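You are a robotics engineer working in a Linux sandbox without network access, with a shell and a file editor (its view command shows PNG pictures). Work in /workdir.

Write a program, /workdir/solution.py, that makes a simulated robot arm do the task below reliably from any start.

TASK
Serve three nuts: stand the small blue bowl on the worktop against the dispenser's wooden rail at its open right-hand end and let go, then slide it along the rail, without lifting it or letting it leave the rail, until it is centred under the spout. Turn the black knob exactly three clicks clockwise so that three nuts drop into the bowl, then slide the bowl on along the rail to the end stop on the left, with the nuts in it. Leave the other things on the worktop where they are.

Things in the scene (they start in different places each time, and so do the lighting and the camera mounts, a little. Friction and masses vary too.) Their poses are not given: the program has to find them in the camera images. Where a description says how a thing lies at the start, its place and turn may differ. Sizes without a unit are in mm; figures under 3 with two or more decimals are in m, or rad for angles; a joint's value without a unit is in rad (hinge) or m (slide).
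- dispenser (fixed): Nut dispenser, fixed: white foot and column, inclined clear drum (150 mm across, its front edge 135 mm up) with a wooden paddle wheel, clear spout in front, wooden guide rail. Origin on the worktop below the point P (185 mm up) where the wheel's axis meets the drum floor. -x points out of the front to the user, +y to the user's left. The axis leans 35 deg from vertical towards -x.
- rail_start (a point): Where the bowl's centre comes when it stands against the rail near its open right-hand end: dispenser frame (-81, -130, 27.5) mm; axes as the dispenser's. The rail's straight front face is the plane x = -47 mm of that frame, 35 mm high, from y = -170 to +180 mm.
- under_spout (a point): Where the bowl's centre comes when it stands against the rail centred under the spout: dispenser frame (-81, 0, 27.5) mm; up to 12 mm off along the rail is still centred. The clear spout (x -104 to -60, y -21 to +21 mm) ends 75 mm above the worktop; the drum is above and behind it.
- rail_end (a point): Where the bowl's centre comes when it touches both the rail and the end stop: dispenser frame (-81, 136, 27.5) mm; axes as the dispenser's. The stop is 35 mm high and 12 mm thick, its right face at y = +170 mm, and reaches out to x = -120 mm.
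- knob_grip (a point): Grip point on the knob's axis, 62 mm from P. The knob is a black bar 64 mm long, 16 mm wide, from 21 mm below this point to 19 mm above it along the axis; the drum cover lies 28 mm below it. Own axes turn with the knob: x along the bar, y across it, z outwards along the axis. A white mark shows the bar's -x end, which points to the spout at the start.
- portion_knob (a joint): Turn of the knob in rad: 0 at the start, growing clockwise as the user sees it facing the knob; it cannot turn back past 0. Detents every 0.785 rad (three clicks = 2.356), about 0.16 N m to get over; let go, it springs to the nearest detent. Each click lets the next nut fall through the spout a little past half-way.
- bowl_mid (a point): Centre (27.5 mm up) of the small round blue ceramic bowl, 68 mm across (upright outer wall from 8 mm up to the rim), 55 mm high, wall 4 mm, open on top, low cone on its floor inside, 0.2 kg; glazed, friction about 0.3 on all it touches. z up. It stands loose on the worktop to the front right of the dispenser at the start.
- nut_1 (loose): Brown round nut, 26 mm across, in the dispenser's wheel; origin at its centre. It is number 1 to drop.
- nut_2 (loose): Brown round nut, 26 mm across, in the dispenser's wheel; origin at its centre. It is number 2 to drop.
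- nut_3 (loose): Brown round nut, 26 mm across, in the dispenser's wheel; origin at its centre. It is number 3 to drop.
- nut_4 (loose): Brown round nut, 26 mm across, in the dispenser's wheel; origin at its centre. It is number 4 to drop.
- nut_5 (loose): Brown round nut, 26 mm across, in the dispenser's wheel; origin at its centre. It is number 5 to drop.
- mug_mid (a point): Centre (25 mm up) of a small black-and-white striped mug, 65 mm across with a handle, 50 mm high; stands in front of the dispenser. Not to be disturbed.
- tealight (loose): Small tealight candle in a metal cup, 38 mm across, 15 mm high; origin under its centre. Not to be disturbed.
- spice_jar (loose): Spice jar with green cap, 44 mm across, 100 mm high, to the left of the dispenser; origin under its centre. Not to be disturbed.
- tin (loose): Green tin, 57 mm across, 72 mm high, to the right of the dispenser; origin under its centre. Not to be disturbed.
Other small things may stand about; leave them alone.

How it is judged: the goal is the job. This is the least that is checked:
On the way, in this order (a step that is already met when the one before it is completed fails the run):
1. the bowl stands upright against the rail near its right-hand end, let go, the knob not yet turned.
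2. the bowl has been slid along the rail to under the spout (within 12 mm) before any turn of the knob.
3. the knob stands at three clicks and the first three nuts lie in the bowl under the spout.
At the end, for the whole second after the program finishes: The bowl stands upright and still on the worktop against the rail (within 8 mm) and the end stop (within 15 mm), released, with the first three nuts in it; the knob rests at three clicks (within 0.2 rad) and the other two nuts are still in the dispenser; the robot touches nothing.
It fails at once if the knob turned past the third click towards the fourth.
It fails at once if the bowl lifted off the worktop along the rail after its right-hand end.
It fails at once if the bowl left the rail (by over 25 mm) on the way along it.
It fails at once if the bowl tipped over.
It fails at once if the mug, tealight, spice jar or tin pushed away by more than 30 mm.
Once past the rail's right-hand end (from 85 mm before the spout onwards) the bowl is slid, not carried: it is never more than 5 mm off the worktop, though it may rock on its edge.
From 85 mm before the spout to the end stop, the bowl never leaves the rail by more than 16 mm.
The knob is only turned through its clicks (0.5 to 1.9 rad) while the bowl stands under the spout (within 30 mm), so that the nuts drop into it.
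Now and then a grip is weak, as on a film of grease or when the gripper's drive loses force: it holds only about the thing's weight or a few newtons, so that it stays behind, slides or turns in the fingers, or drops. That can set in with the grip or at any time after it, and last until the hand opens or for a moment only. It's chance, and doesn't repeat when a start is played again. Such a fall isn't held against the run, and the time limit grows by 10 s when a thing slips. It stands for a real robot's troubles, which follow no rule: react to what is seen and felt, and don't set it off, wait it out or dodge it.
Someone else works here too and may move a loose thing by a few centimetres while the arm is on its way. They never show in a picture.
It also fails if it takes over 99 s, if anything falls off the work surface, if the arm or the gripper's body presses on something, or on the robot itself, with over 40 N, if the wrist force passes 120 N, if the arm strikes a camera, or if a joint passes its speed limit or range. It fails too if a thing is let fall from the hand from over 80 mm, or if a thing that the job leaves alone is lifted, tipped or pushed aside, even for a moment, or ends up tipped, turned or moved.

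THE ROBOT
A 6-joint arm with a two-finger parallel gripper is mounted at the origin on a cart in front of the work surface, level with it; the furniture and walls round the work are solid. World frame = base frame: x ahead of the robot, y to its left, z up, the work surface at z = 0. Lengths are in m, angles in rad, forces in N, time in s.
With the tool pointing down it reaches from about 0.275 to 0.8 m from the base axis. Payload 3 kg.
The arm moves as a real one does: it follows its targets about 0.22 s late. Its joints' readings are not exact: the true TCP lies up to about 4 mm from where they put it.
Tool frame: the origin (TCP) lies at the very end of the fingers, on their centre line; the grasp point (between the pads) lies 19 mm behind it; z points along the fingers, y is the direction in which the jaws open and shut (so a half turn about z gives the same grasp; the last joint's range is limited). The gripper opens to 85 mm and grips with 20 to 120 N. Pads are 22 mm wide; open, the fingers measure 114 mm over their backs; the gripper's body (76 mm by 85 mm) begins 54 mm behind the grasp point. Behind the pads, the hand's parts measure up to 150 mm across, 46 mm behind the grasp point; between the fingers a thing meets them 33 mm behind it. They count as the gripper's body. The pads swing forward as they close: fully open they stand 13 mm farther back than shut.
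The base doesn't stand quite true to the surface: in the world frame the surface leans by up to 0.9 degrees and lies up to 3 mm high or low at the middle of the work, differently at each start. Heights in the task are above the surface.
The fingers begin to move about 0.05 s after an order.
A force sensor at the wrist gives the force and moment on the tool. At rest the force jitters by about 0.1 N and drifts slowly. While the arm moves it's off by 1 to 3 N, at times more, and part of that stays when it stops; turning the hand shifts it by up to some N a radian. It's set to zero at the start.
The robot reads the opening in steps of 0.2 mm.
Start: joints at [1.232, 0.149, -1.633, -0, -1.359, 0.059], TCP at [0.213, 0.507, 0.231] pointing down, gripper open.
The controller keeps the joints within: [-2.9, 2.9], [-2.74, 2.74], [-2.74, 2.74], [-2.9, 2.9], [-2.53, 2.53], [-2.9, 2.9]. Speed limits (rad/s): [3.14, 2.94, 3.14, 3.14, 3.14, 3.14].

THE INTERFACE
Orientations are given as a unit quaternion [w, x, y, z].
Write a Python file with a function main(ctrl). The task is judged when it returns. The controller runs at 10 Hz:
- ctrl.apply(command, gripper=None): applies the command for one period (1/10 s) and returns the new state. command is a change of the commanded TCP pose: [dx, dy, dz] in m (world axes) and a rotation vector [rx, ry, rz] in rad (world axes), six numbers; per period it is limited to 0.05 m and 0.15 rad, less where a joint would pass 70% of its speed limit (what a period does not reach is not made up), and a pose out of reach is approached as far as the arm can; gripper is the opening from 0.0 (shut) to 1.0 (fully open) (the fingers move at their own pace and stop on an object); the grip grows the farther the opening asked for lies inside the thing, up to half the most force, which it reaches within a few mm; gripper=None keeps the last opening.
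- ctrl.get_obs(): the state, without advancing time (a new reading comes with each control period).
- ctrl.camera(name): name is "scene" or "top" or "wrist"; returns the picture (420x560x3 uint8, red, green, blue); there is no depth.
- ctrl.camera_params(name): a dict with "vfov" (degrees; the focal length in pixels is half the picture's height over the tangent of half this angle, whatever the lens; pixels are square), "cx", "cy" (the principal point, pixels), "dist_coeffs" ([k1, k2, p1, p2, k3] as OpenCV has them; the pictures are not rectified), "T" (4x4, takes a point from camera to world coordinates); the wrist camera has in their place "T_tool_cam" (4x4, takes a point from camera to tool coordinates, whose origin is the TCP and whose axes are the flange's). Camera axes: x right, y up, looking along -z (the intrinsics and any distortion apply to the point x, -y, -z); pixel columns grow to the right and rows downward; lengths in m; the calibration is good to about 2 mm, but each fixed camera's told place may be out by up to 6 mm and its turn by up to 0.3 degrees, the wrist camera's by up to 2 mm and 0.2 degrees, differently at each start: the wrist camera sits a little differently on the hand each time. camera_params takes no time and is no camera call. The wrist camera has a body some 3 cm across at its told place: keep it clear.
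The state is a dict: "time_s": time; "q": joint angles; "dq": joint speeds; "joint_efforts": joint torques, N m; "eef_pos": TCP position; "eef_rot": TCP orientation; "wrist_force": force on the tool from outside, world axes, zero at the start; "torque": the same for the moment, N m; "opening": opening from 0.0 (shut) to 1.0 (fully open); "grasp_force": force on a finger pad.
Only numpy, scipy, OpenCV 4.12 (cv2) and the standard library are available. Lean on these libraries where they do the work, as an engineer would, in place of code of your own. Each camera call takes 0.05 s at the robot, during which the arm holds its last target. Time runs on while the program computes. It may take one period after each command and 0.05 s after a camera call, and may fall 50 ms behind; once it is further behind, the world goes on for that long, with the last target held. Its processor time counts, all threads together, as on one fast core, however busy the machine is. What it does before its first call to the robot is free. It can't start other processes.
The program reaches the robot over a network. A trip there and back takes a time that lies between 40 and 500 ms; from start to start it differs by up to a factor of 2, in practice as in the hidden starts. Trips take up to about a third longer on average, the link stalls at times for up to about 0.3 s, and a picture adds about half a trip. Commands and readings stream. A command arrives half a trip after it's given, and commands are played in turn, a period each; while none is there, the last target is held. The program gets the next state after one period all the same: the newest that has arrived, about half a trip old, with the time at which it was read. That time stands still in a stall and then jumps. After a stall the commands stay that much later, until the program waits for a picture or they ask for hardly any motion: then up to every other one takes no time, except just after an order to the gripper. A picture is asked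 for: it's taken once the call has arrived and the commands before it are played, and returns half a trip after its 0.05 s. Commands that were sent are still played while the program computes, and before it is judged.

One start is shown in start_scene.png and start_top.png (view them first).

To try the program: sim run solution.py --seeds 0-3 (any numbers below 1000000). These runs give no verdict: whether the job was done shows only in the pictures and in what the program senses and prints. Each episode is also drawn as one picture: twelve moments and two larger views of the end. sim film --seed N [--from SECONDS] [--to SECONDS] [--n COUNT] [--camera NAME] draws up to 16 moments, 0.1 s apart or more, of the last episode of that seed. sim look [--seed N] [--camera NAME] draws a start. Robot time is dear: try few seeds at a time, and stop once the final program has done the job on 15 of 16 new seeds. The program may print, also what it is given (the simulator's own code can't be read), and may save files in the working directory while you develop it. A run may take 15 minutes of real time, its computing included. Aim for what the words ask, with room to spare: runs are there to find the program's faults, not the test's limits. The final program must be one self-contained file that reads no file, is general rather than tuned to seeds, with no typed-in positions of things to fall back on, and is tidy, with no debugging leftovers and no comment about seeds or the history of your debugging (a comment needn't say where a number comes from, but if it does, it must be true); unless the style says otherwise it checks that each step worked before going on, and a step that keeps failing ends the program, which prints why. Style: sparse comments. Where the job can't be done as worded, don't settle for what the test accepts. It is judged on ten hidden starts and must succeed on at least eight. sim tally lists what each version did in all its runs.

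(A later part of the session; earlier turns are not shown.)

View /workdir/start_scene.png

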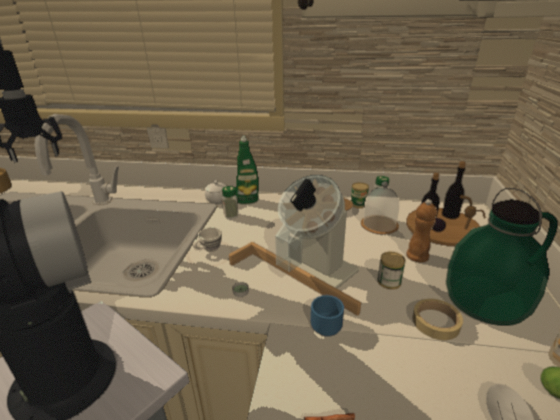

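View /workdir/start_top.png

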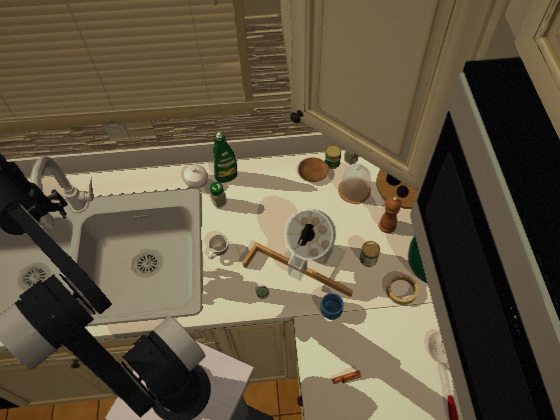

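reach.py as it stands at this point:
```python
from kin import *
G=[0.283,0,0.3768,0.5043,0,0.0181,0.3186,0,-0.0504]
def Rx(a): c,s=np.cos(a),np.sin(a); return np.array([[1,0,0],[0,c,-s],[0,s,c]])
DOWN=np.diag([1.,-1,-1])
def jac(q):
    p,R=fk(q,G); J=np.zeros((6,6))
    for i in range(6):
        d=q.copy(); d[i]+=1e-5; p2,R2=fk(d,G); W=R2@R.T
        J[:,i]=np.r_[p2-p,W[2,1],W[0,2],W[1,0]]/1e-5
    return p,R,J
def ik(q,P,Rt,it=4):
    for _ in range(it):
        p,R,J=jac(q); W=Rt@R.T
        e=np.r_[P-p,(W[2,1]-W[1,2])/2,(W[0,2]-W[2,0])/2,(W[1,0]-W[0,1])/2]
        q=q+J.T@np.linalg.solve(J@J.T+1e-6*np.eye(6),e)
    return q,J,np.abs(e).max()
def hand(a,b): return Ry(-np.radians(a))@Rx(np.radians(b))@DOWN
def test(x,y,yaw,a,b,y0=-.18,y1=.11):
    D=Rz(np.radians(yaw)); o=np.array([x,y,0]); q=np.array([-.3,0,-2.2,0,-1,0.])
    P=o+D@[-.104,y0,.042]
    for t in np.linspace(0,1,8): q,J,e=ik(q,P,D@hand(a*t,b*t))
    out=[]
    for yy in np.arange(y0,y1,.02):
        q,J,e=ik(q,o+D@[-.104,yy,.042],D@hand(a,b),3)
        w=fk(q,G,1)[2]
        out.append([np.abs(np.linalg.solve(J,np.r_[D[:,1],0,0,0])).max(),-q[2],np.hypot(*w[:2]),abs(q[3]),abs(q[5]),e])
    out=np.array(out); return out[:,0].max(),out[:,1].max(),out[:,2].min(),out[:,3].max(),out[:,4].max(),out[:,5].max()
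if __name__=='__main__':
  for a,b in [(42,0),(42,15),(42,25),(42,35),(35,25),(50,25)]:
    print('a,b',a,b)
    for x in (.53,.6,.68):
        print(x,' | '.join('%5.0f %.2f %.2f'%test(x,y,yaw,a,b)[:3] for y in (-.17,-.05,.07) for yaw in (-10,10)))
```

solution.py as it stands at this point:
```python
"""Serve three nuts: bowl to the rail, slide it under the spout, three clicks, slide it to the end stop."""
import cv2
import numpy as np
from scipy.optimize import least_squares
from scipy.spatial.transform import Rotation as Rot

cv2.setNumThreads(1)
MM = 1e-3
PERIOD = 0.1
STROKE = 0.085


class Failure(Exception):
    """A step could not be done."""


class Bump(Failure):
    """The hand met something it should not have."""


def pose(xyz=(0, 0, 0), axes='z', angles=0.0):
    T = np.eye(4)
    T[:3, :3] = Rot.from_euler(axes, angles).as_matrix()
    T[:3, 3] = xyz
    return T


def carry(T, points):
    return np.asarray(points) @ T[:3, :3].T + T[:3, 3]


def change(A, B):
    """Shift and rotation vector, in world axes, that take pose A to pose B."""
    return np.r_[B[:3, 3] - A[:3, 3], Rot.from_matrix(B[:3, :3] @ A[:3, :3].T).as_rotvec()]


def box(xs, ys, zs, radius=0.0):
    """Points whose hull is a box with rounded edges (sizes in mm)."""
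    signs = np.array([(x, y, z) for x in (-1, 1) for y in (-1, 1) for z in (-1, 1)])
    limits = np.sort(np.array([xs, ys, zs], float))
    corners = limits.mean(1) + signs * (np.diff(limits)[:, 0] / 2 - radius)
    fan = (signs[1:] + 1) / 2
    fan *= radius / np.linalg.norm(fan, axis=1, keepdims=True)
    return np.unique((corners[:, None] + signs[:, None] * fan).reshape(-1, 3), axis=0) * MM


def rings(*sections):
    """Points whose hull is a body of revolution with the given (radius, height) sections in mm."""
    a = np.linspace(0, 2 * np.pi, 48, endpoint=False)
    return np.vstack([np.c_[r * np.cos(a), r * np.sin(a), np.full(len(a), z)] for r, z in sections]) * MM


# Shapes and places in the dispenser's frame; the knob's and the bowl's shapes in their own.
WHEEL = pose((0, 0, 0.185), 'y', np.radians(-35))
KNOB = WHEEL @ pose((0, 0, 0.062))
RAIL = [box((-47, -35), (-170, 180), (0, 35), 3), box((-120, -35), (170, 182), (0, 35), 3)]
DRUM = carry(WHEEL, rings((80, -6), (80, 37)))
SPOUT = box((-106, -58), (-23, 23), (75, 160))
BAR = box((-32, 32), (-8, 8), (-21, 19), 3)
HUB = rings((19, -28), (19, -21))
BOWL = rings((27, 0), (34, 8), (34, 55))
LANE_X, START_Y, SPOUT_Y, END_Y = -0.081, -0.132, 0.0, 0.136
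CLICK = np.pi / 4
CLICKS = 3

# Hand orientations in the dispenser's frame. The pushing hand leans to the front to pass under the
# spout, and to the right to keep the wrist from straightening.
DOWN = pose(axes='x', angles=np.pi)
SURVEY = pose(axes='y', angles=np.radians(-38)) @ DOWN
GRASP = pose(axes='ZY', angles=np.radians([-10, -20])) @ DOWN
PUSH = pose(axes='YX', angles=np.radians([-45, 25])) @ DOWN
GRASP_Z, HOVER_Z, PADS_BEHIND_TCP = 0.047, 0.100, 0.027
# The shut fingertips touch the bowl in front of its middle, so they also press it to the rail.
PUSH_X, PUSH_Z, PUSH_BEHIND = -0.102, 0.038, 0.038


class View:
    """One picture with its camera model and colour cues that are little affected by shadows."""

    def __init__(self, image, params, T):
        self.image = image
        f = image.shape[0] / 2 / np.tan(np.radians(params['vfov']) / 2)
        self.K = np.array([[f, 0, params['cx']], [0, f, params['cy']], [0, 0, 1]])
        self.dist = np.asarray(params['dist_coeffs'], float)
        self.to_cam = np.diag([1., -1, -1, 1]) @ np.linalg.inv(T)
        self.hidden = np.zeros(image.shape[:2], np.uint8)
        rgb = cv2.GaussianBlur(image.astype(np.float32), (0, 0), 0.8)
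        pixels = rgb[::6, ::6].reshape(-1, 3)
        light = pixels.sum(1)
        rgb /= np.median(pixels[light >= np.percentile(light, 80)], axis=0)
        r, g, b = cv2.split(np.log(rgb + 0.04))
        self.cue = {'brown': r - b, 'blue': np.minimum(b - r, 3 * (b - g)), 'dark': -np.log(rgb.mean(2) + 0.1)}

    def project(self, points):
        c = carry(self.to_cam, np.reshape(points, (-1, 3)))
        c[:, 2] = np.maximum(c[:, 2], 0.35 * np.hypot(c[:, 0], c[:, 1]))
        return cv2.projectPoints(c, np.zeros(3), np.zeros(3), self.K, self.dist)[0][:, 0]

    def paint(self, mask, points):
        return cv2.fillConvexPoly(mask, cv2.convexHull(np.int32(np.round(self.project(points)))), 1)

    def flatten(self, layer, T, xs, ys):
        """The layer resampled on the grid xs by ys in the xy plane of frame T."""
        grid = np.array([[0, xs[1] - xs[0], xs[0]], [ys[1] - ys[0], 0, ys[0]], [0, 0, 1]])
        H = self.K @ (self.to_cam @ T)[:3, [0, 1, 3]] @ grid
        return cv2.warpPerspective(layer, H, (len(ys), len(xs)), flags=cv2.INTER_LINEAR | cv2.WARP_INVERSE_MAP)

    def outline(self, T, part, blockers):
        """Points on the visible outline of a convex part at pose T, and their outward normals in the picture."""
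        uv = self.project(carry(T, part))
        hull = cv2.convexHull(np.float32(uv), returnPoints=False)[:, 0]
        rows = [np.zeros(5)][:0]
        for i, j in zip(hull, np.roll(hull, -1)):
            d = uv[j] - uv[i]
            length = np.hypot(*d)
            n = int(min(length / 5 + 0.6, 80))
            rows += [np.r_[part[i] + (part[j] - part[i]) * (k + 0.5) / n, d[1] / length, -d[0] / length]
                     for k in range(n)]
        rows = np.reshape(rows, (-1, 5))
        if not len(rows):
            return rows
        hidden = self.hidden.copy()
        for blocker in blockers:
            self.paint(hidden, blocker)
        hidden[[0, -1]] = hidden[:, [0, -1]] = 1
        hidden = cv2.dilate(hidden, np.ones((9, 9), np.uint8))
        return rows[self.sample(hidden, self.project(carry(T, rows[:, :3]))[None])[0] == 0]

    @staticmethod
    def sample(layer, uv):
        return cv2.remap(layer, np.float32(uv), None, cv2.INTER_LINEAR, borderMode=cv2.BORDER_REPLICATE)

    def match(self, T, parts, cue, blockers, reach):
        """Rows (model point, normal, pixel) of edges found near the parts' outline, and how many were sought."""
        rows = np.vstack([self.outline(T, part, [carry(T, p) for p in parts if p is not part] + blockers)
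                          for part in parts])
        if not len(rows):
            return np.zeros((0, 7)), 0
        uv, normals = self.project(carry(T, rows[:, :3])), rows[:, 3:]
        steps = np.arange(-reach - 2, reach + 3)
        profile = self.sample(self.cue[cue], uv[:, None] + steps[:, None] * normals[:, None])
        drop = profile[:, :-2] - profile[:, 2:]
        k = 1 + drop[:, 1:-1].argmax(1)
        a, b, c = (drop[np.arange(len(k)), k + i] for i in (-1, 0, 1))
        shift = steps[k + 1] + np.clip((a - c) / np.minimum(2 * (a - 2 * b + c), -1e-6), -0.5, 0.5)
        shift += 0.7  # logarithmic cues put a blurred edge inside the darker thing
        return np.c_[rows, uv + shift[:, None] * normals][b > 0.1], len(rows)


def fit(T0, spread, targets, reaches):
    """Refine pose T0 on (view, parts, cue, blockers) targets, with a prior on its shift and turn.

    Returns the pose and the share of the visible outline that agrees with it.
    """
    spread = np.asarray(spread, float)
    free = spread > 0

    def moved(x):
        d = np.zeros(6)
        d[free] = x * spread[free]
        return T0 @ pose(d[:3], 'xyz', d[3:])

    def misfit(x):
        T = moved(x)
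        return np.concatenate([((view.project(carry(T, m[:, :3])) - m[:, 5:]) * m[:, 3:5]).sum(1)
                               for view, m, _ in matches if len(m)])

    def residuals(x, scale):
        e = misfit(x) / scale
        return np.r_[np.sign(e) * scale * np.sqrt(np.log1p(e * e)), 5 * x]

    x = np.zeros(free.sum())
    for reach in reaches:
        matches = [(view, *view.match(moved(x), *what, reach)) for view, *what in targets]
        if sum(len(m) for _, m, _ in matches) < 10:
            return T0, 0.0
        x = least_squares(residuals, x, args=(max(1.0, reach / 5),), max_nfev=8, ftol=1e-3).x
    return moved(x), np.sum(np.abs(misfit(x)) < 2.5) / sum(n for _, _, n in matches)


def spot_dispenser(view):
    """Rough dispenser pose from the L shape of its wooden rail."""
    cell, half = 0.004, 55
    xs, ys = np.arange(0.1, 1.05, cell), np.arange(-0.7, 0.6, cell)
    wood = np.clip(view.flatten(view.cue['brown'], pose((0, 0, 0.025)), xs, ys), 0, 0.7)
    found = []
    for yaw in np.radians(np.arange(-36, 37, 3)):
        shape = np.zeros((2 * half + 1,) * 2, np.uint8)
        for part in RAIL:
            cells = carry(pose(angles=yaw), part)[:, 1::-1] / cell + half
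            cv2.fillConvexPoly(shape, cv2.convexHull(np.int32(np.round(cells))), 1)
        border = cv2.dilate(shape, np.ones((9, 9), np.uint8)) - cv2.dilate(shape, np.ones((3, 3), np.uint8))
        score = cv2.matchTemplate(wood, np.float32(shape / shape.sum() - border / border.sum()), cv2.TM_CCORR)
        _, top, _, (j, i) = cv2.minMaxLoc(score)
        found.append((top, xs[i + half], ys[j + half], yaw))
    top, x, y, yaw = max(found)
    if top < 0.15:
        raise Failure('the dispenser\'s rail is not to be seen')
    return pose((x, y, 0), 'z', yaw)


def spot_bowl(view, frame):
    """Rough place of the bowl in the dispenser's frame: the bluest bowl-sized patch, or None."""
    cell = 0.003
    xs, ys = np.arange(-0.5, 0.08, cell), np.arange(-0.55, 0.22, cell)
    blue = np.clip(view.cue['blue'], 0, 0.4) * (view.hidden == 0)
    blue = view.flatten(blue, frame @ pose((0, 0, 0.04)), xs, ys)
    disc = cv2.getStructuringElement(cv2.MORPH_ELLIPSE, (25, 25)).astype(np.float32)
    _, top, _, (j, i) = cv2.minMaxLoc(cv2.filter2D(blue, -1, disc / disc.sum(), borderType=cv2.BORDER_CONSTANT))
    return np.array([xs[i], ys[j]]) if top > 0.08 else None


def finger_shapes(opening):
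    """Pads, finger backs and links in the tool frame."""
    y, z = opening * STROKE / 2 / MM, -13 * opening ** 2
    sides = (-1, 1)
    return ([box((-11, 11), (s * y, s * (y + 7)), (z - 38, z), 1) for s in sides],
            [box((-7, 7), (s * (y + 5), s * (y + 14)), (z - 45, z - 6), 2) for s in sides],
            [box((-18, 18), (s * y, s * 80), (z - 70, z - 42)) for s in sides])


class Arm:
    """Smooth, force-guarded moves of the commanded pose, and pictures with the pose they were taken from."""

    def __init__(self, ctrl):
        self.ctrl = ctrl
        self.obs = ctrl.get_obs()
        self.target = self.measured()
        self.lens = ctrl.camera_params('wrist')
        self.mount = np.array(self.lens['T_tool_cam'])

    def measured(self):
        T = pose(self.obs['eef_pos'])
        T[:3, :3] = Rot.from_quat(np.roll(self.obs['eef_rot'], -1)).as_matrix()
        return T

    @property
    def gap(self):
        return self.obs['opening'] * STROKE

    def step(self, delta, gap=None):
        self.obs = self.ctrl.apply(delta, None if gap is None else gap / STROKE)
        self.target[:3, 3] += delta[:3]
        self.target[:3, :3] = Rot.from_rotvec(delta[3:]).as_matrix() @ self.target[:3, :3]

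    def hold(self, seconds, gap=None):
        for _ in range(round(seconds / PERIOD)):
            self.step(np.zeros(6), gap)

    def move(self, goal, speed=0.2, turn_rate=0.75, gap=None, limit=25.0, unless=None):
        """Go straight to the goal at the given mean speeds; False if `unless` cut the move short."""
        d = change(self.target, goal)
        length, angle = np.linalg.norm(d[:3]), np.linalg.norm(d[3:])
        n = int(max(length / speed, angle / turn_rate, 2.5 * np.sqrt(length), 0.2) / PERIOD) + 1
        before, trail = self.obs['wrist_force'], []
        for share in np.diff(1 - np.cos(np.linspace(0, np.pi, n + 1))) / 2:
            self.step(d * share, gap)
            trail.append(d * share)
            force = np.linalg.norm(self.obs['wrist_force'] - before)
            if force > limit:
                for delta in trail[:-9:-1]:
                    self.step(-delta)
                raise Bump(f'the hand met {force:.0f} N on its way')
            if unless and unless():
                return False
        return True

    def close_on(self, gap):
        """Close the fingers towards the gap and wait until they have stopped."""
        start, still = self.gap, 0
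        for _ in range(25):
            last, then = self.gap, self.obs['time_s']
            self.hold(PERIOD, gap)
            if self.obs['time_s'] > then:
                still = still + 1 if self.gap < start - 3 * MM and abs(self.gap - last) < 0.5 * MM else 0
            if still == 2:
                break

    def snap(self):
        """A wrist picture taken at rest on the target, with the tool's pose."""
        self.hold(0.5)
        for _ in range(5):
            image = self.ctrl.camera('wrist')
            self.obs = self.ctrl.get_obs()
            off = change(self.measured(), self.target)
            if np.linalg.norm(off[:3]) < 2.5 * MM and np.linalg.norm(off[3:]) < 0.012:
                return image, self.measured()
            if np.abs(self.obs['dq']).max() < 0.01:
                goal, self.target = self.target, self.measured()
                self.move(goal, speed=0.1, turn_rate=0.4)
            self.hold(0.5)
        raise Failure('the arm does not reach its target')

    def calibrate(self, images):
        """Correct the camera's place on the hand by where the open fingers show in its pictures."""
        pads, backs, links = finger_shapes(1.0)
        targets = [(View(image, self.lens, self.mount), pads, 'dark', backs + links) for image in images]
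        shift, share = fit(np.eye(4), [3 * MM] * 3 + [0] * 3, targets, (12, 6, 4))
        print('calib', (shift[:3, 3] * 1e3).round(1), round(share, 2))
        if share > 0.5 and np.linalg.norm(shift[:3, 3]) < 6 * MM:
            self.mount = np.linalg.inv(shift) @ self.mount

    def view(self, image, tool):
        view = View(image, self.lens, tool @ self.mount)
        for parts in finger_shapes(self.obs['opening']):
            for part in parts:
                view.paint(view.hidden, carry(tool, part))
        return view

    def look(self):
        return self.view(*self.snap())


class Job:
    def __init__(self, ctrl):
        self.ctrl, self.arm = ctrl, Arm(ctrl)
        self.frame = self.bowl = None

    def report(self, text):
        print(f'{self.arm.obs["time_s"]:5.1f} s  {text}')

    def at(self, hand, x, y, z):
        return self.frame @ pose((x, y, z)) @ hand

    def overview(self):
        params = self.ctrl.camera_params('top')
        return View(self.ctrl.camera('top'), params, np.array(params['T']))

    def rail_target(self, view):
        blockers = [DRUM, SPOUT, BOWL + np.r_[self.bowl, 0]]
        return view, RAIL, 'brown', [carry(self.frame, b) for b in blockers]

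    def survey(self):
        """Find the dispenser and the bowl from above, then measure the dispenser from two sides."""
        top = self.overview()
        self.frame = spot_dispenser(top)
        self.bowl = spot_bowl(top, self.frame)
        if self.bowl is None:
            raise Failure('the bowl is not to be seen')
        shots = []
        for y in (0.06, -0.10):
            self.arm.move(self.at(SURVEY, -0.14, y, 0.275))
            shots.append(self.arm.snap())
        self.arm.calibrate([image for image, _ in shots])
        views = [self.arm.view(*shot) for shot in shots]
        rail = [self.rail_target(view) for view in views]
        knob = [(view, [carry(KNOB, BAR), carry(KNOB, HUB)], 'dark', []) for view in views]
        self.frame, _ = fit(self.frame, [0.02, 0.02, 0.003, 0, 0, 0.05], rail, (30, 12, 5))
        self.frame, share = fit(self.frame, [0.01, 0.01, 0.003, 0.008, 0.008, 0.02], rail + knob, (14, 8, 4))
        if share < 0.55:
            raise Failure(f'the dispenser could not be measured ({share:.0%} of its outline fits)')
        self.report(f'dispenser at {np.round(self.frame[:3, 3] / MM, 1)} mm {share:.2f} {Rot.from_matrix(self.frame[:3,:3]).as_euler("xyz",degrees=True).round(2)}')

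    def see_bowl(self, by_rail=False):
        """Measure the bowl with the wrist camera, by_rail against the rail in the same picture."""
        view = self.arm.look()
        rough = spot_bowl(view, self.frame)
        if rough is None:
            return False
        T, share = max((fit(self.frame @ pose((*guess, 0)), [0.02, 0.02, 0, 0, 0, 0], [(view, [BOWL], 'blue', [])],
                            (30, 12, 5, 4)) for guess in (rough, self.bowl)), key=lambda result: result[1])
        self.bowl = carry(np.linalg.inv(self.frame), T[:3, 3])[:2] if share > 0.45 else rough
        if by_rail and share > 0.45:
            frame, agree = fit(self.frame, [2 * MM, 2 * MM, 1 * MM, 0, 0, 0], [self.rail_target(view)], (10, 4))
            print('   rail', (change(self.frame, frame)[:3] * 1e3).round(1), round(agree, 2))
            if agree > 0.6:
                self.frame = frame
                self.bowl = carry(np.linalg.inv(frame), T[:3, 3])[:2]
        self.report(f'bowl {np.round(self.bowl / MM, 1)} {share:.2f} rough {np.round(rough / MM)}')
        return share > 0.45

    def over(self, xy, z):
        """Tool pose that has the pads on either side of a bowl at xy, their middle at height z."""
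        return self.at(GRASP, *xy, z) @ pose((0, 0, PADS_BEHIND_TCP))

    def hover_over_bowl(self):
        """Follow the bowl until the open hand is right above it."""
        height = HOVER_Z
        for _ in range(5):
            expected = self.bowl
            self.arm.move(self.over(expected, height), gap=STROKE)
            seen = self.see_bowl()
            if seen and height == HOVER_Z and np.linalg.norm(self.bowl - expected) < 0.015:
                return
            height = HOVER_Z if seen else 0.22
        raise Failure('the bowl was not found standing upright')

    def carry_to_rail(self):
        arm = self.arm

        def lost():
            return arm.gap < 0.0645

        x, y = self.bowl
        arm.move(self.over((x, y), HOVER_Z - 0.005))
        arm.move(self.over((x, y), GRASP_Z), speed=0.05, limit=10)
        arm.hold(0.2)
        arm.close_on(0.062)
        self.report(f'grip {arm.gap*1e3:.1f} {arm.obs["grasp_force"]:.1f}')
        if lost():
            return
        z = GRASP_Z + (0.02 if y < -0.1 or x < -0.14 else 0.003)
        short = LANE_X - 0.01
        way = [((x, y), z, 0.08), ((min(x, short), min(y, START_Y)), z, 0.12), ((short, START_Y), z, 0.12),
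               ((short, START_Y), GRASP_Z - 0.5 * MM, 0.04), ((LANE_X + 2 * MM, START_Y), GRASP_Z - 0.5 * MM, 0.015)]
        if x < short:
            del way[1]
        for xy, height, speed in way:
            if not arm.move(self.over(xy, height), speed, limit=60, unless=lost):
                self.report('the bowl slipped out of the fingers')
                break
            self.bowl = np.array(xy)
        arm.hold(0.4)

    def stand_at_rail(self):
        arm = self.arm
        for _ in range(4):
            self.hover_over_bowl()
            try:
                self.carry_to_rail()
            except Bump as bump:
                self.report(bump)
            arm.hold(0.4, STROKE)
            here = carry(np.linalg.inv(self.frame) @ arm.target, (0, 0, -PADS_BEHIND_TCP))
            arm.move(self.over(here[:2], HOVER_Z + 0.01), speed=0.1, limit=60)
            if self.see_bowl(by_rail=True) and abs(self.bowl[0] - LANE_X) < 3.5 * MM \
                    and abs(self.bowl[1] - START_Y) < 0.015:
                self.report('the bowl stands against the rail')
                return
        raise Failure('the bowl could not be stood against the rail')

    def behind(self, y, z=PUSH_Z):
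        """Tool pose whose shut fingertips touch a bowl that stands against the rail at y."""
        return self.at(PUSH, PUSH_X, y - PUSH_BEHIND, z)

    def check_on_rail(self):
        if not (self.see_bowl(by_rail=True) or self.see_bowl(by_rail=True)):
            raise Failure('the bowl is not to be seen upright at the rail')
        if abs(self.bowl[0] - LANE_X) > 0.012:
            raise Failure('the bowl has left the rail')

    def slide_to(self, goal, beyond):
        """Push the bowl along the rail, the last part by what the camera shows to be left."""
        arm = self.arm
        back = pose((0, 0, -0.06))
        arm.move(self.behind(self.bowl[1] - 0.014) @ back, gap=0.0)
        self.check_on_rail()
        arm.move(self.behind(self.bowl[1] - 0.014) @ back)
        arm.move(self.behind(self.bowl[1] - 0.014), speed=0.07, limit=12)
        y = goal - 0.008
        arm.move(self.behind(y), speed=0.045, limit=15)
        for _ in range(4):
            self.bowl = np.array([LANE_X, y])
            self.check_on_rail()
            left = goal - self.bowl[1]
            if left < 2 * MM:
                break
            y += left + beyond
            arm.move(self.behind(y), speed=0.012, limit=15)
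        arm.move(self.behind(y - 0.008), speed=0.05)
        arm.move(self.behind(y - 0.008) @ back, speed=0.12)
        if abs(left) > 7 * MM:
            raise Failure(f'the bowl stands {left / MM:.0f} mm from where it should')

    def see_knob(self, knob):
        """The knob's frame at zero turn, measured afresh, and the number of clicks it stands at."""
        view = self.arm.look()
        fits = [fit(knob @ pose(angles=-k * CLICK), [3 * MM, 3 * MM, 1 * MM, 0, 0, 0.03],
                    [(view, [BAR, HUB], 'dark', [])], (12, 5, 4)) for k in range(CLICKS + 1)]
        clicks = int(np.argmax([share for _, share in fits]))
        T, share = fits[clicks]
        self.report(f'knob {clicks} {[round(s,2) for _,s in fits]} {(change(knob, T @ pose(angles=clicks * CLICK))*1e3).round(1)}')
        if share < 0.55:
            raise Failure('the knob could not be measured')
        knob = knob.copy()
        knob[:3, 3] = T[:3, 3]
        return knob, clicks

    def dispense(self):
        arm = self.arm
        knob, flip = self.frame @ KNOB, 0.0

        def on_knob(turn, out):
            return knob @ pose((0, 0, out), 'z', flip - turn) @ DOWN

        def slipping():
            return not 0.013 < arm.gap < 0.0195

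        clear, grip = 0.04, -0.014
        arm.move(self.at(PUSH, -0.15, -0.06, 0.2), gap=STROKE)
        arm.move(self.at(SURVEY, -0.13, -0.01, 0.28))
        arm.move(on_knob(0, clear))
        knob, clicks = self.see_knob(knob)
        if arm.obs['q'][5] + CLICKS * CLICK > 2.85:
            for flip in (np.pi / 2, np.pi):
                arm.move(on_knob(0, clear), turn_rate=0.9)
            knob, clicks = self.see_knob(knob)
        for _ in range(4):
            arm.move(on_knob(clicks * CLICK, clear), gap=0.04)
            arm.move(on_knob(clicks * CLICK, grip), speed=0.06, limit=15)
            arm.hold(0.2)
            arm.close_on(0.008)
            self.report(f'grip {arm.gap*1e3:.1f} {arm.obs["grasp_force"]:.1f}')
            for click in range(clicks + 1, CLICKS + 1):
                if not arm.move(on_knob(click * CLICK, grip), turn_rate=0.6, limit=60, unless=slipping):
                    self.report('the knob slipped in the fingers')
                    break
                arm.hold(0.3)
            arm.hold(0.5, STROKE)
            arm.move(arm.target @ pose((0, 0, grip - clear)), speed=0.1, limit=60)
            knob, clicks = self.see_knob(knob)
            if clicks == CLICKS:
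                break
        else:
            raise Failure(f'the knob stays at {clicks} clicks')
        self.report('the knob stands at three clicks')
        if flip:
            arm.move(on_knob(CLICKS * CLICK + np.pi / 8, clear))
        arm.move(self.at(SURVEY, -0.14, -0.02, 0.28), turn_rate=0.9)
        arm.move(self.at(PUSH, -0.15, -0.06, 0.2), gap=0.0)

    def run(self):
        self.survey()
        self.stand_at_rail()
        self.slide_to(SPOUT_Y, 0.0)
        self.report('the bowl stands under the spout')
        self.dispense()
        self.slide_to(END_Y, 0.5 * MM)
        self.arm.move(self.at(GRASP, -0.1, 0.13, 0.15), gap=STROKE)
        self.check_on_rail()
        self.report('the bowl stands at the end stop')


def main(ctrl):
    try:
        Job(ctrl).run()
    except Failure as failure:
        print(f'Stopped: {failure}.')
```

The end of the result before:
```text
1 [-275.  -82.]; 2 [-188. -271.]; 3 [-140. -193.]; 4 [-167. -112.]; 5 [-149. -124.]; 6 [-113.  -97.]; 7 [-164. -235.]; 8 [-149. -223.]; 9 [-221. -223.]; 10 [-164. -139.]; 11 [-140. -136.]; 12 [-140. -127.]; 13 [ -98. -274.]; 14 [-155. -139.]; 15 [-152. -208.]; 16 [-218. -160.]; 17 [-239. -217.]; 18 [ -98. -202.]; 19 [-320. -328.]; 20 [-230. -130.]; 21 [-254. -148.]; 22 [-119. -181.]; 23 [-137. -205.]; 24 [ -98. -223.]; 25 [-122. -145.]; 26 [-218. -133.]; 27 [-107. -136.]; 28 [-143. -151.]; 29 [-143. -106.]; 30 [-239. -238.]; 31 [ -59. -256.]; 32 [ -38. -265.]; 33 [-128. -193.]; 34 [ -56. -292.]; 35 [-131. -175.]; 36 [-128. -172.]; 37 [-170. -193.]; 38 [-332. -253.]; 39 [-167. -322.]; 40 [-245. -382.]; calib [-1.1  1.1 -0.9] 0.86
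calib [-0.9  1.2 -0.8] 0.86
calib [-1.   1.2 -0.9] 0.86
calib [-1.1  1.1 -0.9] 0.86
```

```bash
cd /workdir; cat > dry.py <<'E'
import solution as So, sys
from solution import *
from reach import ik,fk,G
from scipy.spatial import ConvexHull
from multiprocessing import Pool
OB={'drum':carry(WHEEL,rings((77,-5),(77,35))),'spout':box((-104,-60),(-21,21),(75,160)),'rail':box((-47,-35),(-170,182),(0,35)),'stop':box((-120,-35),(170,182),(0,35)),'bar':carry(KNOB,rings((32,-21),(32,19)))}
OB={k:ConvexHull(v).equations for k,v in OB.items()}
def dense(P):
    h=ConvexHull(P); E={tuple(sorted((s[i],s[(i+1)%3]))) for s in h.simplices for i in range(3)}
    return np.vstack([np.linspace(P[a],P[b],8) for a,b in E])
def handpts(op):
    y=op*42.5; z=-13*op**2; out=[]
    for s in (-1,1):
        out+=[dense(box((-11,11),(s*y,s*(y+7)),(z-38,z))),dense(box((-7,7),(s*y,s*(y+14.5)),(z-45,z-5))),
         dense(np.vstack([box((-13.5,13.5),(s*y,s*(y+30)),(z-55,z-40)),box((-17,17),(0,s*62),(-100,-82))])),
         dense(np.vstack([box((-18,18),(s*y,s*(y+14)),(z-55,z-44)),box((-19,19),(0,s*20),(-100,-82))]))]
    return np.vstack(out+[rings((38,-120),(38,-145),(38,-170))])
HP={k:handpts(k/4) for k in range(5)}
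CAM=dense(box((63,93),(-34,-4),(-158,-128)))
def run(a):
    x,y,yaw,bx,by=a; D=pose((x,y,0),'z',np.radians(yaw)); Di=np.linalg.inv(D)
    class C:
        def __init__(s):
            s.q=np.array([1.232,.149,-1.633,0,-1.359,.059]); s.p,s.R=fk(s.q,G); s.t=0; s.op=1; s.Q=[s.q]; s.cl={}
        def get_obs(s): return dict(time_s=s.t,q=s.q,dq=s.q*0,eef_pos=s.p.copy(),eef_rot=np.roll(Rot.from_matrix(s.R).as_quat(),1),wrist_force=np.zeros(3),opening=s.op,grasp_force=0)
        def camera_params(s,n): return {'T_tool_cam':np.eye(4)}
        def apply(s,c,g=None):
            s.t+=.1
            if g is not None: s.op={.062:.8,.008:.19}.get(round(g*.085,3),g)
            if np.any(c):
                assert np.linalg.norm(c[:3])<.05 and np.linalg.norm(c[3:])<.15,(s.t,c)
                s.p=s.p+c[:3]; s.R=Rot.from_rotvec(c[3:]).as_matrix()@s.R; s.q=ik(s.q,s.p,s.R,2)[0]
                T=np.eye(4);T[:3,:3]=s.R;T[:3,3]=s.p;T=Di@T
                for n,P in (('hand',HP[round(s.op*4)]),('cam',CAM)):
                    P=carry(T,P)
                    for k,e in OB.items():
                        if n=='hand' and k=='bar' and T[2,3]>.2 and T[0,3]>-.065: continue
                        d=(P@e[:,:3].T+e[:,3]).max(1).min()
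                        s.cl[n+'-'+k]=min(s.cl.get(n+'-'+k,(1,0)),(round(d*1e3),round(s.t,1))) if n+'-'+k in s.cl else (round(d*1e3),round(s.t,1))
            s.Q.append(s.q); return s.get_obs()
    c=C()
    class J(Job):
        def report(s,t): pass
        def survey(s):
            s.frame=D; s.bowl=np.array([bx,by])
            for y in (0.06,-0.10): s.arm.move(s.at(SURVEY,-.14,y,.275)); s.arm.hold(.5)
        def see_bowl(s,by_rail=False):
            s.arm.hold(.5)
            if by_rail:
                p=carry(Di,c.p); s.by=getattr(s,'by',START_Y)
                if p[2]<.05: s.by=max(s.by,p[1]+PUSH_BEHIND)
                s.bowl=np.array([LANE_X,s.by])
            return True
        def see_knob(s,knob):
            s.arm.hold(.5); return knob,3 if c.t-getattr(s,'tg',1e9)>0 else 0
        def count_nuts(s,*a): return 3
    j=J(c); oc=j.arm.close_on
    def co(g):
        oc(g)
        if g<.02: j.tg=c.t
    j.arm.close_on=co
    j.run()
    Q=np.array(c.Q); V=np.abs(np.diff(Q,axis=0))*10/3.1
    return f"{a} t={c.t:.0f} v={V.max():.2f}@{V.max(1).argmax()/10} j{V.max(0).argmax()+1} qmax={np.abs(Q).max(0).round(2)} "+str({k:v for k,v in c.cl.items() if v[0]<22})
if __name__=='__main__':
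    A=[(x,y,yaw,bx,by) for x,bx in ((.525,-.11),(.6,-.2),(.69,-.33)) for y,by in ((-.2,-.09),(-.07,-.15),(.04,-.3)) for yaw in (-11,11)]
    with Pool(4) as p: print('\n'.join(p.map(run,A)))
E
OMP_NUM_THREADS=1 python3 dry.py
```

```text
(0.525, -0.2, -11, -0.11, -0.09) t=46 v=1.43@45.2 j6 qmax=[1.3  0.96 2.54 1.36 1.36 2.08] {'hand-drum': (14, 26.1), 'hand-spout': (-3, 6.4), 'hand-rail': (8, 10.8), 'cam-drum': (0, 7.9)}
(0.525, -0.2, 11, -0.11, -0.09) t=47 v=0.93@45.6 j6 qmax=[1.23 0.98 2.44 1.02 1.5  1.93] {'hand-drum': (14, 26.4), 'hand-spout': (-3, 6.7), 'hand-rail': (8, 11.1), 'cam-drum': (0, 8.2)}
(0.525, -0.07, -11, -0.11, -0.15) t=46 v=1.68@45.0 j6 qmax=[1.23 1.01 2.74 1.6  1.36 2.66] {'hand-drum': (14, 26.0), 'hand-spout': (8, 40.2), 'hand-rail': (8, 10.7)}
(0.525, -0.07, 11, -0.11, -0.15) t=46 v=1.22@45.3 j6 qmax=[1.23 1.01 2.55 1.19 1.4  1.9 ] {'hand-drum': (14, 26.1), 'hand-spout': (8, 40.3), 'hand-rail': (8, 10.8)}
(0.525, 0.04, -11, -0.11, -0.3) t=50 v=1.94@47.9 j6 qmax=[1.23 1.21 2.88 2.11 1.36 2.39] {'hand-drum': (14, 30.8), 'hand-spout': (8, 43.7), 'hand-rail': (8, 11.4)}
(0.525, 0.04, 11, -0.11, -0.3) t=47 v=1.47@46.0 j6 qmax=[1.23 1.01 2.66 1.38 1.36 2.22] {'hand-drum': (14, 26.9), 'hand-spout': (8, 41.1), 'hand-rail': (8, 11.6)}
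(0.6, -0.2, -11, -0.2, -0.09) t=47 v=1.46@46.2 j6 qmax=[1.23 0.73 2.37 1.43 1.36 2.17] {'hand-drum': (14, 27.1), 'hand-spout': (8, 41.3), 'hand-rail': (8, 11.8)}
(0.6, -0.2, 11, -0.2, -0.09) t=48 v=0.91@46.5 j6 qmax=[1.23 0.8  2.35 1.08 1.44 1.85] {'hand-drum': (14, 27.3), 'hand-spout': (8, 41.5), 'hand-rail': (8, 12.0)}
(0.6, -0.07, -11, -0.2, -0.15) t=47 v=2.04@45.5 j6 qmax=[1.23 0.7  2.53 1.7  1.36 2.67] {'hand-drum': (14, 26.5), 'hand-spout': (8, 40.7), 'hand-rail': (8, 11.2)}
(0.6, -0.07, 11, -0.2, -0.15) t=47 v=1.18@46.0 j6 qmax=[1.23 0.75 2.37 1.25 1.36 1.82] {'hand-drum': (14, 26.8), 'hand-spout': (8, 41.0), 'hand-rail': (8, 11.5)}
(0.6, 0.04, -11, -0.2, -0.3) t=50 v=18.08@48.9 j4 qmax=[7.37 2.53 3.46 3.67 4.52 5.62] {'hand-drum': (14, 31.2), 'hand-spout': (8, 44.1), 'hand-rail': (8, 11.8)}
(0.6, 0.04, 11, -0.2, -0.3) t=47 v=1.49@46.3 j6 qmax=[1.23 0.7  2.45 1.43 1.36 2.19] {'hand-drum': (14, 27.2), 'hand-spout': (8, 41.4), 'hand-rail': (8, 11.9)}
(0.69, -0.2, -11, -0.33, -0.09) t=49 v=1.42@47.6 j6 qmax=[1.23 0.57 2.45 1.44 1.36 2.25] {'hand-drum': (14, 28.5), 'hand-spout': (8, 42.7), 'hand-rail': (8, 13.2)}
(0.69, -0.2, 11, -0.33, -0.09) t=49 v=0.88@47.9 j6 qmax=[1.23 0.92 2.24 1.11 1.41 1.74] {'hand-drum': (14, 28.7), 'hand-spout': (8, 42.9), 'hand-rail': (8, 13.4)}
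(0.69, -0.07, -11, -0.33, -0.15) t=48 v=2.03@47.0 j6 qmax=[1.23 0.48 2.58 1.69 1.36 2.68] {'hand-drum': (14, 28.0), 'hand-spout': (8, 42.2), 'hand-rail': (8, 12.7)}
(0.69, -0.07, 11, -0.33, -0.15) t=48 v=1.11@47.3 j6 qmax=[1.23 0.71 2.22 1.26 1.36 1.82] {'hand-drum': (14, 28.1), 'hand-spout': (8, 42.3), 'hand-rail': (8, 12.8)}
(0.69, 0.04, -11, -0.33, -0.3) t=51 v=13.47@50.3 j6 qmax=[1.23 0.56 2.66 6.06 1.36 5.61] {'hand-drum': (14, 32.5), 'hand-spout': (8, 45.4), 'hand-rail': (8, 13.1)}
(0.69, 0.04, 11, -0.33, -0.3) t=49 v=1.38@47.5 j6 qmax=[1.23 0.57 2.22 1.41 1.36 2.16] {'hand-drum': (14, 28.4), 'hand-spout': (8, 42.6), 'hand-rail': (8, 13.1)}
```

```bash
cd /workdir; python3 - <<'E'
s=open('solution.py').read()
s=s.replace("GRASP = pose(axes='ZY', angles=np.radians([-10, -20])) @ DOWN\n","GRASP = pose(axes='y', angles=np.radians(-25)) @ DOWN\n")
s=s.replace("PUSH = pose(axes='YX', angles=np.radians([-45, 25])) @ DOWN\n","PUSH = pose(axes='YX', angles=np.radians([-45, 26])) @ DOWN\nPEEK = pose(axes='YX', angles=np.radians([-25, 26])) @ DOWN\n")
s=s.replace('''        return self.at(GRASP, *xy, z) @ pose((0, 0, PADS_BEHIND_TCP))
''','''        away_from_spout = pose(angles=np.radians(np.interp(xy[1], (-0.135, -0.095), (-3, 20))))
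        return self.at(away_from_spout @ GRASP, *xy, z) @ pose((0, 0, PADS_BEHIND_TCP))
''')
s=s.replace('''        back = pose((0, 0, -0.06))
        arm.move(self.behind(self.bowl[1] - 0.014) @ back, gap=0.0)
        self.check_on_rail()
        arm.move(self.behind(self.bowl[1] - 0.014) @ back)
''','''        arm.move(self.behind(self.bowl[1] - 0.014, clear=True), gap=0.0)
        self.check_on_rail()
        arm.move(self.behind(self.bowl[1] - 0.014, clear=True))
''')
s=s.replace("arm.move(self.behind(y - 0.008) @ back, speed=0.12)","arm.move(self.behind(y - 0.008, clear=True), speed=0.1)")
s=s.replace('''    def behind(self, y, z=PUSH_Z):
        """Tool pose whose shut fingertips touch a bowl that stands against the rail at y."""
        return self.at(PUSH, PUSH_X, y - PUSH_BEHIND, z)
''','''    def behind(self, y, clear=False):
        """Tool pose whose shut fingertips touch a bowl standing against the rail at y, or are clear above there."""
        tip = np.array([PUSH_X, y - PUSH_BEHIND, PUSH_Z])
        return self.at(PUSH, *(tip + clear * np.array([-0.015, -0.012, 0.042])))
''')
s=s.replace("self.arm.move(self.at(GRASP, -0.1, 0.13, 0.15), gap=STROKE)","self.arm.move(self.at(PEEK, -0.11, 0.11, 0.13), turn_rate=0.3)")
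open('solution.py','w').write(s)
E
OMP_NUM_THREADS=1 python3 dry.py
```

```text
(0.525, -0.2, -11, -0.11, -0.09) t=46 v=0.76@13.0 j6 qmax=[1.24 0.96 2.47 1.35 1.36 2.08] {'hand-drum': (14, 25.6), 'hand-spout': (9, 39.5), 'hand-rail': (13, 10.7), 'cam-drum': (7, 8.2), 'cam-spout': (21, 39.6)}
(0.525, -0.2, 11, -0.11, -0.09) t=46 v=0.49@33.8 j6 qmax=[1.23 0.98 2.44 1.01 1.52 1.93] {'hand-drum': (14, 25.9), 'hand-spout': (9, 39.8), 'hand-rail': (13, 11.1), 'cam-drum': (7, 8.5), 'cam-spout': (21, 39.9)}
(0.525, -0.07, -11, -0.11, -0.15) t=45 v=1.10@21.9 j6 qmax=[1.23 1.01 2.66 1.6  1.36 2.66] {'hand-drum': (14, 25.3), 'hand-spout': (9, 39.2), 'hand-rail': (13, 10.5), 'cam-spout': (21, 39.3)}
(0.525, -0.07, 11, -0.11, -0.15) t=46 v=0.60@13.0 j6 qmax=[1.23 1.01 2.47 1.18 1.42 1.9 ] {'hand-drum': (14, 25.5), 'hand-spout': (9, 39.4), 'hand-rail': (13, 10.7), 'cam-spout': (21, 39.5)}
(0.525, 0.04, -11, -0.11, -0.3) t=49 v=1.50@13.7 j6 qmax=[1.23 1.2  2.74 2.07 1.36 2.39] {'hand-drum': (14, 30.2), 'hand-spout': (9, 42.8), 'hand-rail': (13, 11.3), 'cam-spout': (21, 42.9)}
(0.525, 0.04, 11, -0.11, -0.3) t=46 v=0.83@13.8 j6 qmax=[1.23 1.01 2.59 1.38 1.36 2.22] {'hand-drum': (14, 26.3), 'hand-spout': (9, 40.2), 'hand-rail': (13, 11.5), 'cam-spout': (21, 40.3)}
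(0.6, -0.2, -11, -0.2, -0.09) t=47 v=0.79@14.1 j6 qmax=[1.23 0.73 2.36 1.42 1.36 2.17] {'hand-drum': (14, 26.7), 'hand-spout': (9, 40.6), 'hand-rail': (13, 11.8), 'cam-spout': (21, 40.7)}
(0.6, -0.2, 11, -0.2, -0.09) t=47 v=0.49@34.7 j6 qmax=[1.23 0.81 2.35 1.07 1.45 1.84] {'hand-drum': (14, 26.8), 'hand-spout': (9, 40.7), 'hand-rail': (13, 11.9), 'cam-spout': (21, 40.8)}
(0.6, -0.07, -11, -0.2, -0.15) t=46 v=1.11@13.5 j6 qmax=[1.23 0.7  2.5  1.69 1.36 2.67] {'hand-drum': (14, 26.0), 'hand-spout': (9, 39.9), 'hand-rail': (13, 11.1), 'cam-spout': (21, 40.0)}
(0.6, -0.07, 11, -0.2, -0.15) t=46 v=0.60@13.7 j6 qmax=[1.23 0.75 2.36 1.24 1.36 1.82] {'hand-drum': (14, 26.3), 'hand-spout': (9, 40.2), 'hand-rail': (13, 11.4), 'cam-spout': (21, 40.3)}
(0.6, 0.04, -11, -0.2, -0.3) t=50 v=1.53@14.1 j6 qmax=[1.23 0.79 2.55 2.1  1.36 2.44] {'hand-drum': (14, 30.7), 'hand-spout': (9, 43.3), 'hand-rail': (13, 11.7), 'cam-spout': (21, 43.4)}
(0.6, 0.04, 11, -0.2, -0.3) t=47 v=0.81@14.1 j6 qmax=[1.23 0.7  2.39 1.42 1.36 2.19] {'hand-drum': (14, 26.7), 'hand-spout': (9, 40.6), 'hand-rail': (13, 11.8), 'cam-spout': (21, 40.7)}
(0.69, -0.2, -11, -0.33, -0.09) t=48 v=0.81@15.6 j6 qmax=[1.23 0.58 2.36 1.44 1.36 2.25] {'hand-drum': (14, 28.1), 'hand-spout': (9, 42.0), 'hand-rail': (13, 13.2), 'cam-spout': (21, 42.1)}
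(0.69, -0.2, 11, -0.33, -0.09) t=48 v=0.48@36.1 j6 qmax=[1.23 0.93 2.24 1.11 1.41 1.81] {'hand-drum': (14, 28.2), 'hand-spout': (9, 42.1), 'hand-rail': (13, 13.3), 'cam-spout': (21, 42.2)}
(0.69, -0.07, -11, -0.33, -0.15) t=48 v=1.13@14.9 j6 qmax=[1.23 0.54 2.63 1.68 1.36 2.68] {'hand-drum': (14, 27.4), 'hand-spout': (9, 41.3), 'hand-rail': (13, 12.5), 'cam-spout': (21, 41.4)}
(0.69, -0.07, 11, -0.33, -0.15) t=48 v=0.59@15.1 j6 qmax=[1.23 0.72 2.22 1.26 1.36 1.82] {'hand-drum': (14, 27.7), 'hand-spout': (9, 41.6), 'hand-rail': (13, 12.8), 'cam-spout': (21, 41.7)}
(0.69, 0.04, -11, -0.33, -0.3) t=51 v=1.50@15.5 j6 qmax=[1.23 0.61 2.62 1.99 1.36 2.49] {'hand-drum': (14, 32.1), 'hand-spout': (9, 44.7), 'hand-rail': (13, 13.1), 'cam-spout': (21, 44.8)}
(0.69, 0.04, 11, -0.33, -0.3) t=48 v=0.76@15.3 j6 qmax=[1.23 0.58 2.19 1.41 1.36 2.16] {'hand-drum': (14, 27.9), 'hand-spout': (9, 41.8), 'hand-rail': (13, 13.0), 'cam-spout': (21, 41.9)}
```

```bash
cd /workdir; python3 - <<'E'
s=open('solution.py').read()
s=s.replace("[-45, 26]","[-45, 28]").replace("[-25, 26]","[-25, 30]")
s=s.replace("arm.move(self.behind(self.bowl[1] - 0.014, clear=True), gap=0.0)","arm.move(self.behind(self.bowl[1] - 0.014, clear=True), turn_rate=0.27, gap=0.0)")
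s=s.replace("arm.move(self.at(PUSH, -0.15, -0.06, 0.2), gap=STROKE)\n        arm.move(self.at(SURVEY, -0.13, -0.01, 0.28))\n        arm.move(on_knob(0, clear))",
"arm.move(self.at(PUSH, -0.15, -0.06, 0.2))\n        arm.move(self.at(PUSH, -0.13, -0.03, 0.285), gap=STROKE)\n        arm.move(on_knob(0, clear), turn_rate=0.35)")
s=s.replace("arm.move(self.at(SURVEY, -0.14, -0.02, 0.28), turn_rate=0.9)\n        arm.move(self.at(PUSH, -0.15, -0.06, 0.2), gap=0.0)",
"arm.move(self.at(PUSH, -0.13, -0.03, 0.285))\n        arm.move(self.at(PUSH, -0.15, -0.06, 0.15), gap=0.0)")
s=s.replace("""        if flip:
            arm.move(on_knob(CLICKS * CLICK + np.pi / 8, clear))
""","")
open('solution.py','w').write(s)
E
OMP_NUM_THREADS=1 python3 dry.py
```

```text
(0.525, -0.2, -11, -0.11, -0.09) t=49 v=0.61@35.8 j6 qmax=[1.25 0.96 2.47 1.34 1.37 2.08] {'hand-drum': (14, 27.8), 'hand-spout': (7, 42.7), 'hand-rail': (13, 10.7), 'cam-drum': (7, 8.2), 'cam-spout': (20, 42.5)}
(0.525, -0.2, 11, -0.11, -0.09) t=49 v=0.48@2.1 j1 qmax=[1.23 0.98 2.44 1.   1.63 1.93] {'hand-drum': (14, 28.2), 'hand-spout': (7, 43.1), 'hand-rail': (13, 11.1), 'cam-drum': (7, 8.5), 'cam-spout': (20, 42.9)}
(0.525, -0.07, -11, -0.11, -0.15) t=48 v=0.74@35.9 j6 qmax=[1.23 0.98 2.65 1.59 1.36 2.66] {'hand-drum': (14, 27.7), 'hand-spout': (7, 42.6), 'hand-rail': (13, 10.5), 'cam-spout': (20, 42.4)}
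(0.525, -0.07, 11, -0.11, -0.15) t=49 v=0.55@35.7 j6 qmax=[1.23 1.01 2.47 1.17 1.52 1.9 ] {'hand-drum': (14, 27.8), 'hand-spout': (7, 42.7), 'hand-rail': (13, 10.7), 'cam-spout': (20, 42.5)}
(0.525, 0.04, -11, -0.11, -0.3) t=51 v=0.65@49.2 j6 qmax=[1.23 1.06 2.76 2.01 1.36 2.39] {'hand-drum': (14, 32.6), 'hand-spout': (7, 45.4), 'hand-rail': (13, 11.3), 'cam-spout': (20, 45.2)}
(0.525, 0.04, 11, -0.11, -0.3) t=49 v=0.65@36.6 j6 qmax=[1.23 1.01 2.57 1.37 1.4  2.22] {'hand-drum': (14, 28.6), 'hand-spout': (7, 43.5), 'hand-rail': (13, 11.5), 'cam-spout': (20, 43.3)}
(0.6, -0.2, -11, -0.2, -0.09) t=50 v=0.64@37.0 j6 qmax=[1.23 0.73 2.36 1.41 1.36 2.17] {'hand-drum': (14, 29.0), 'hand-spout': (7, 43.9), 'hand-rail': (13, 11.8), 'cam-spout': (20, 43.7)}
(0.6, -0.2, 11, -0.2, -0.09) t=50 v=0.48@37.0 j6 qmax=[1.23 0.84 2.35 1.06 1.55 1.84] {'hand-drum': (14, 29.1), 'hand-spout': (7, 44.0), 'hand-rail': (13, 11.9), 'cam-spout': (20, 43.8)}
(0.6, -0.07, -11, -0.2, -0.15) t=49 v=0.76@36.5 j6 qmax=[1.23 0.68 2.5  1.67 1.36 2.67] {'hand-drum': (14, 28.3), 'hand-spout': (7, 43.2), 'hand-rail': (13, 11.1), 'cam-spout': (20, 43.0)}
(0.6, -0.07, 11, -0.2, -0.15) t=49 v=0.55@36.5 j6 qmax=[1.23 0.75 2.36 1.23 1.42 1.82] {'hand-drum': (14, 28.6), 'hand-spout': (7, 43.5), 'hand-rail': (13, 11.4), 'cam-spout': (20, 43.3)}
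(0.6, 0.04, -11, -0.2, -0.3) t=52 v=0.65@50.2 j6 qmax=[1.23 0.74 2.57 2.04 1.36 2.44] {'hand-drum': (14, 33.0), 'hand-spout': (7, 45.8), 'hand-rail': (13, 11.7), 'cam-spout': (20, 45.6)}
(0.6, 0.04, 11, -0.2, -0.3) t=50 v=0.64@37.0 j6 qmax=[1.23 0.7  2.37 1.41 1.36 2.19] {'hand-drum': (14, 29.0), 'hand-spout': (7, 43.9), 'hand-rail': (13, 11.8), 'cam-spout': (20, 43.7)}
(0.69, -0.2, -11, -0.33, -0.09) t=51 v=0.66@38.3 j6 qmax=[1.23 0.61 2.36 1.43 1.36 2.25] {'hand-drum': (14, 30.3), 'hand-spout': (7, 45.2), 'hand-rail': (13, 13.2), 'cam-spout': (20, 45.0)}
(0.69, -0.2, 11, -0.33, -0.09) t=51 v=0.48@38.3 j6 qmax=[1.23 0.96 2.24 1.09 1.48 1.81] {'hand-drum': (14, 30.4), 'hand-spout': (7, 45.3), 'hand-rail': (13, 13.3), 'cam-spout': (20, 45.1)}
(0.69, -0.07, -11, -0.33, -0.15) t=50 v=0.79@37.8 j6 qmax=[1.23 0.54 2.63 1.66 1.36 2.68] {'hand-drum': (14, 29.6), 'hand-spout': (7, 44.5), 'hand-rail': (13, 12.5), 'cam-spout': (20, 44.3)}
(0.69, -0.07, 11, -0.33, -0.15) t=51 v=0.55@37.8 j6 qmax=[1.23 0.75 2.22 1.24 1.36 1.82] {'hand-drum': (14, 29.9), 'hand-spout': (7, 44.8), 'hand-rail': (13, 12.8), 'cam-spout': (20, 44.6)}
(0.69, 0.04, -11, -0.33, -0.3) t=53 v=0.61@51.5 j6 qmax=[1.23 0.61 2.62 1.95 1.36 2.49] {'hand-drum': (14, 34.3), 'hand-spout': (7, 47.1), 'hand-rail': (13, 13.1), 'cam-spout': (20, 46.9)}
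(0.69, 0.04, 11, -0.33, -0.3) t=51 v=0.63@38.1 j6 qmax=[1.23 0.6  2.19 1.39 1.36 2.16] {'hand-drum': (14, 30.1), 'hand-spout': (7, 45.0), 'hand-rail': (13, 13.0), 'cam-spout': (20, 44.8)}
```

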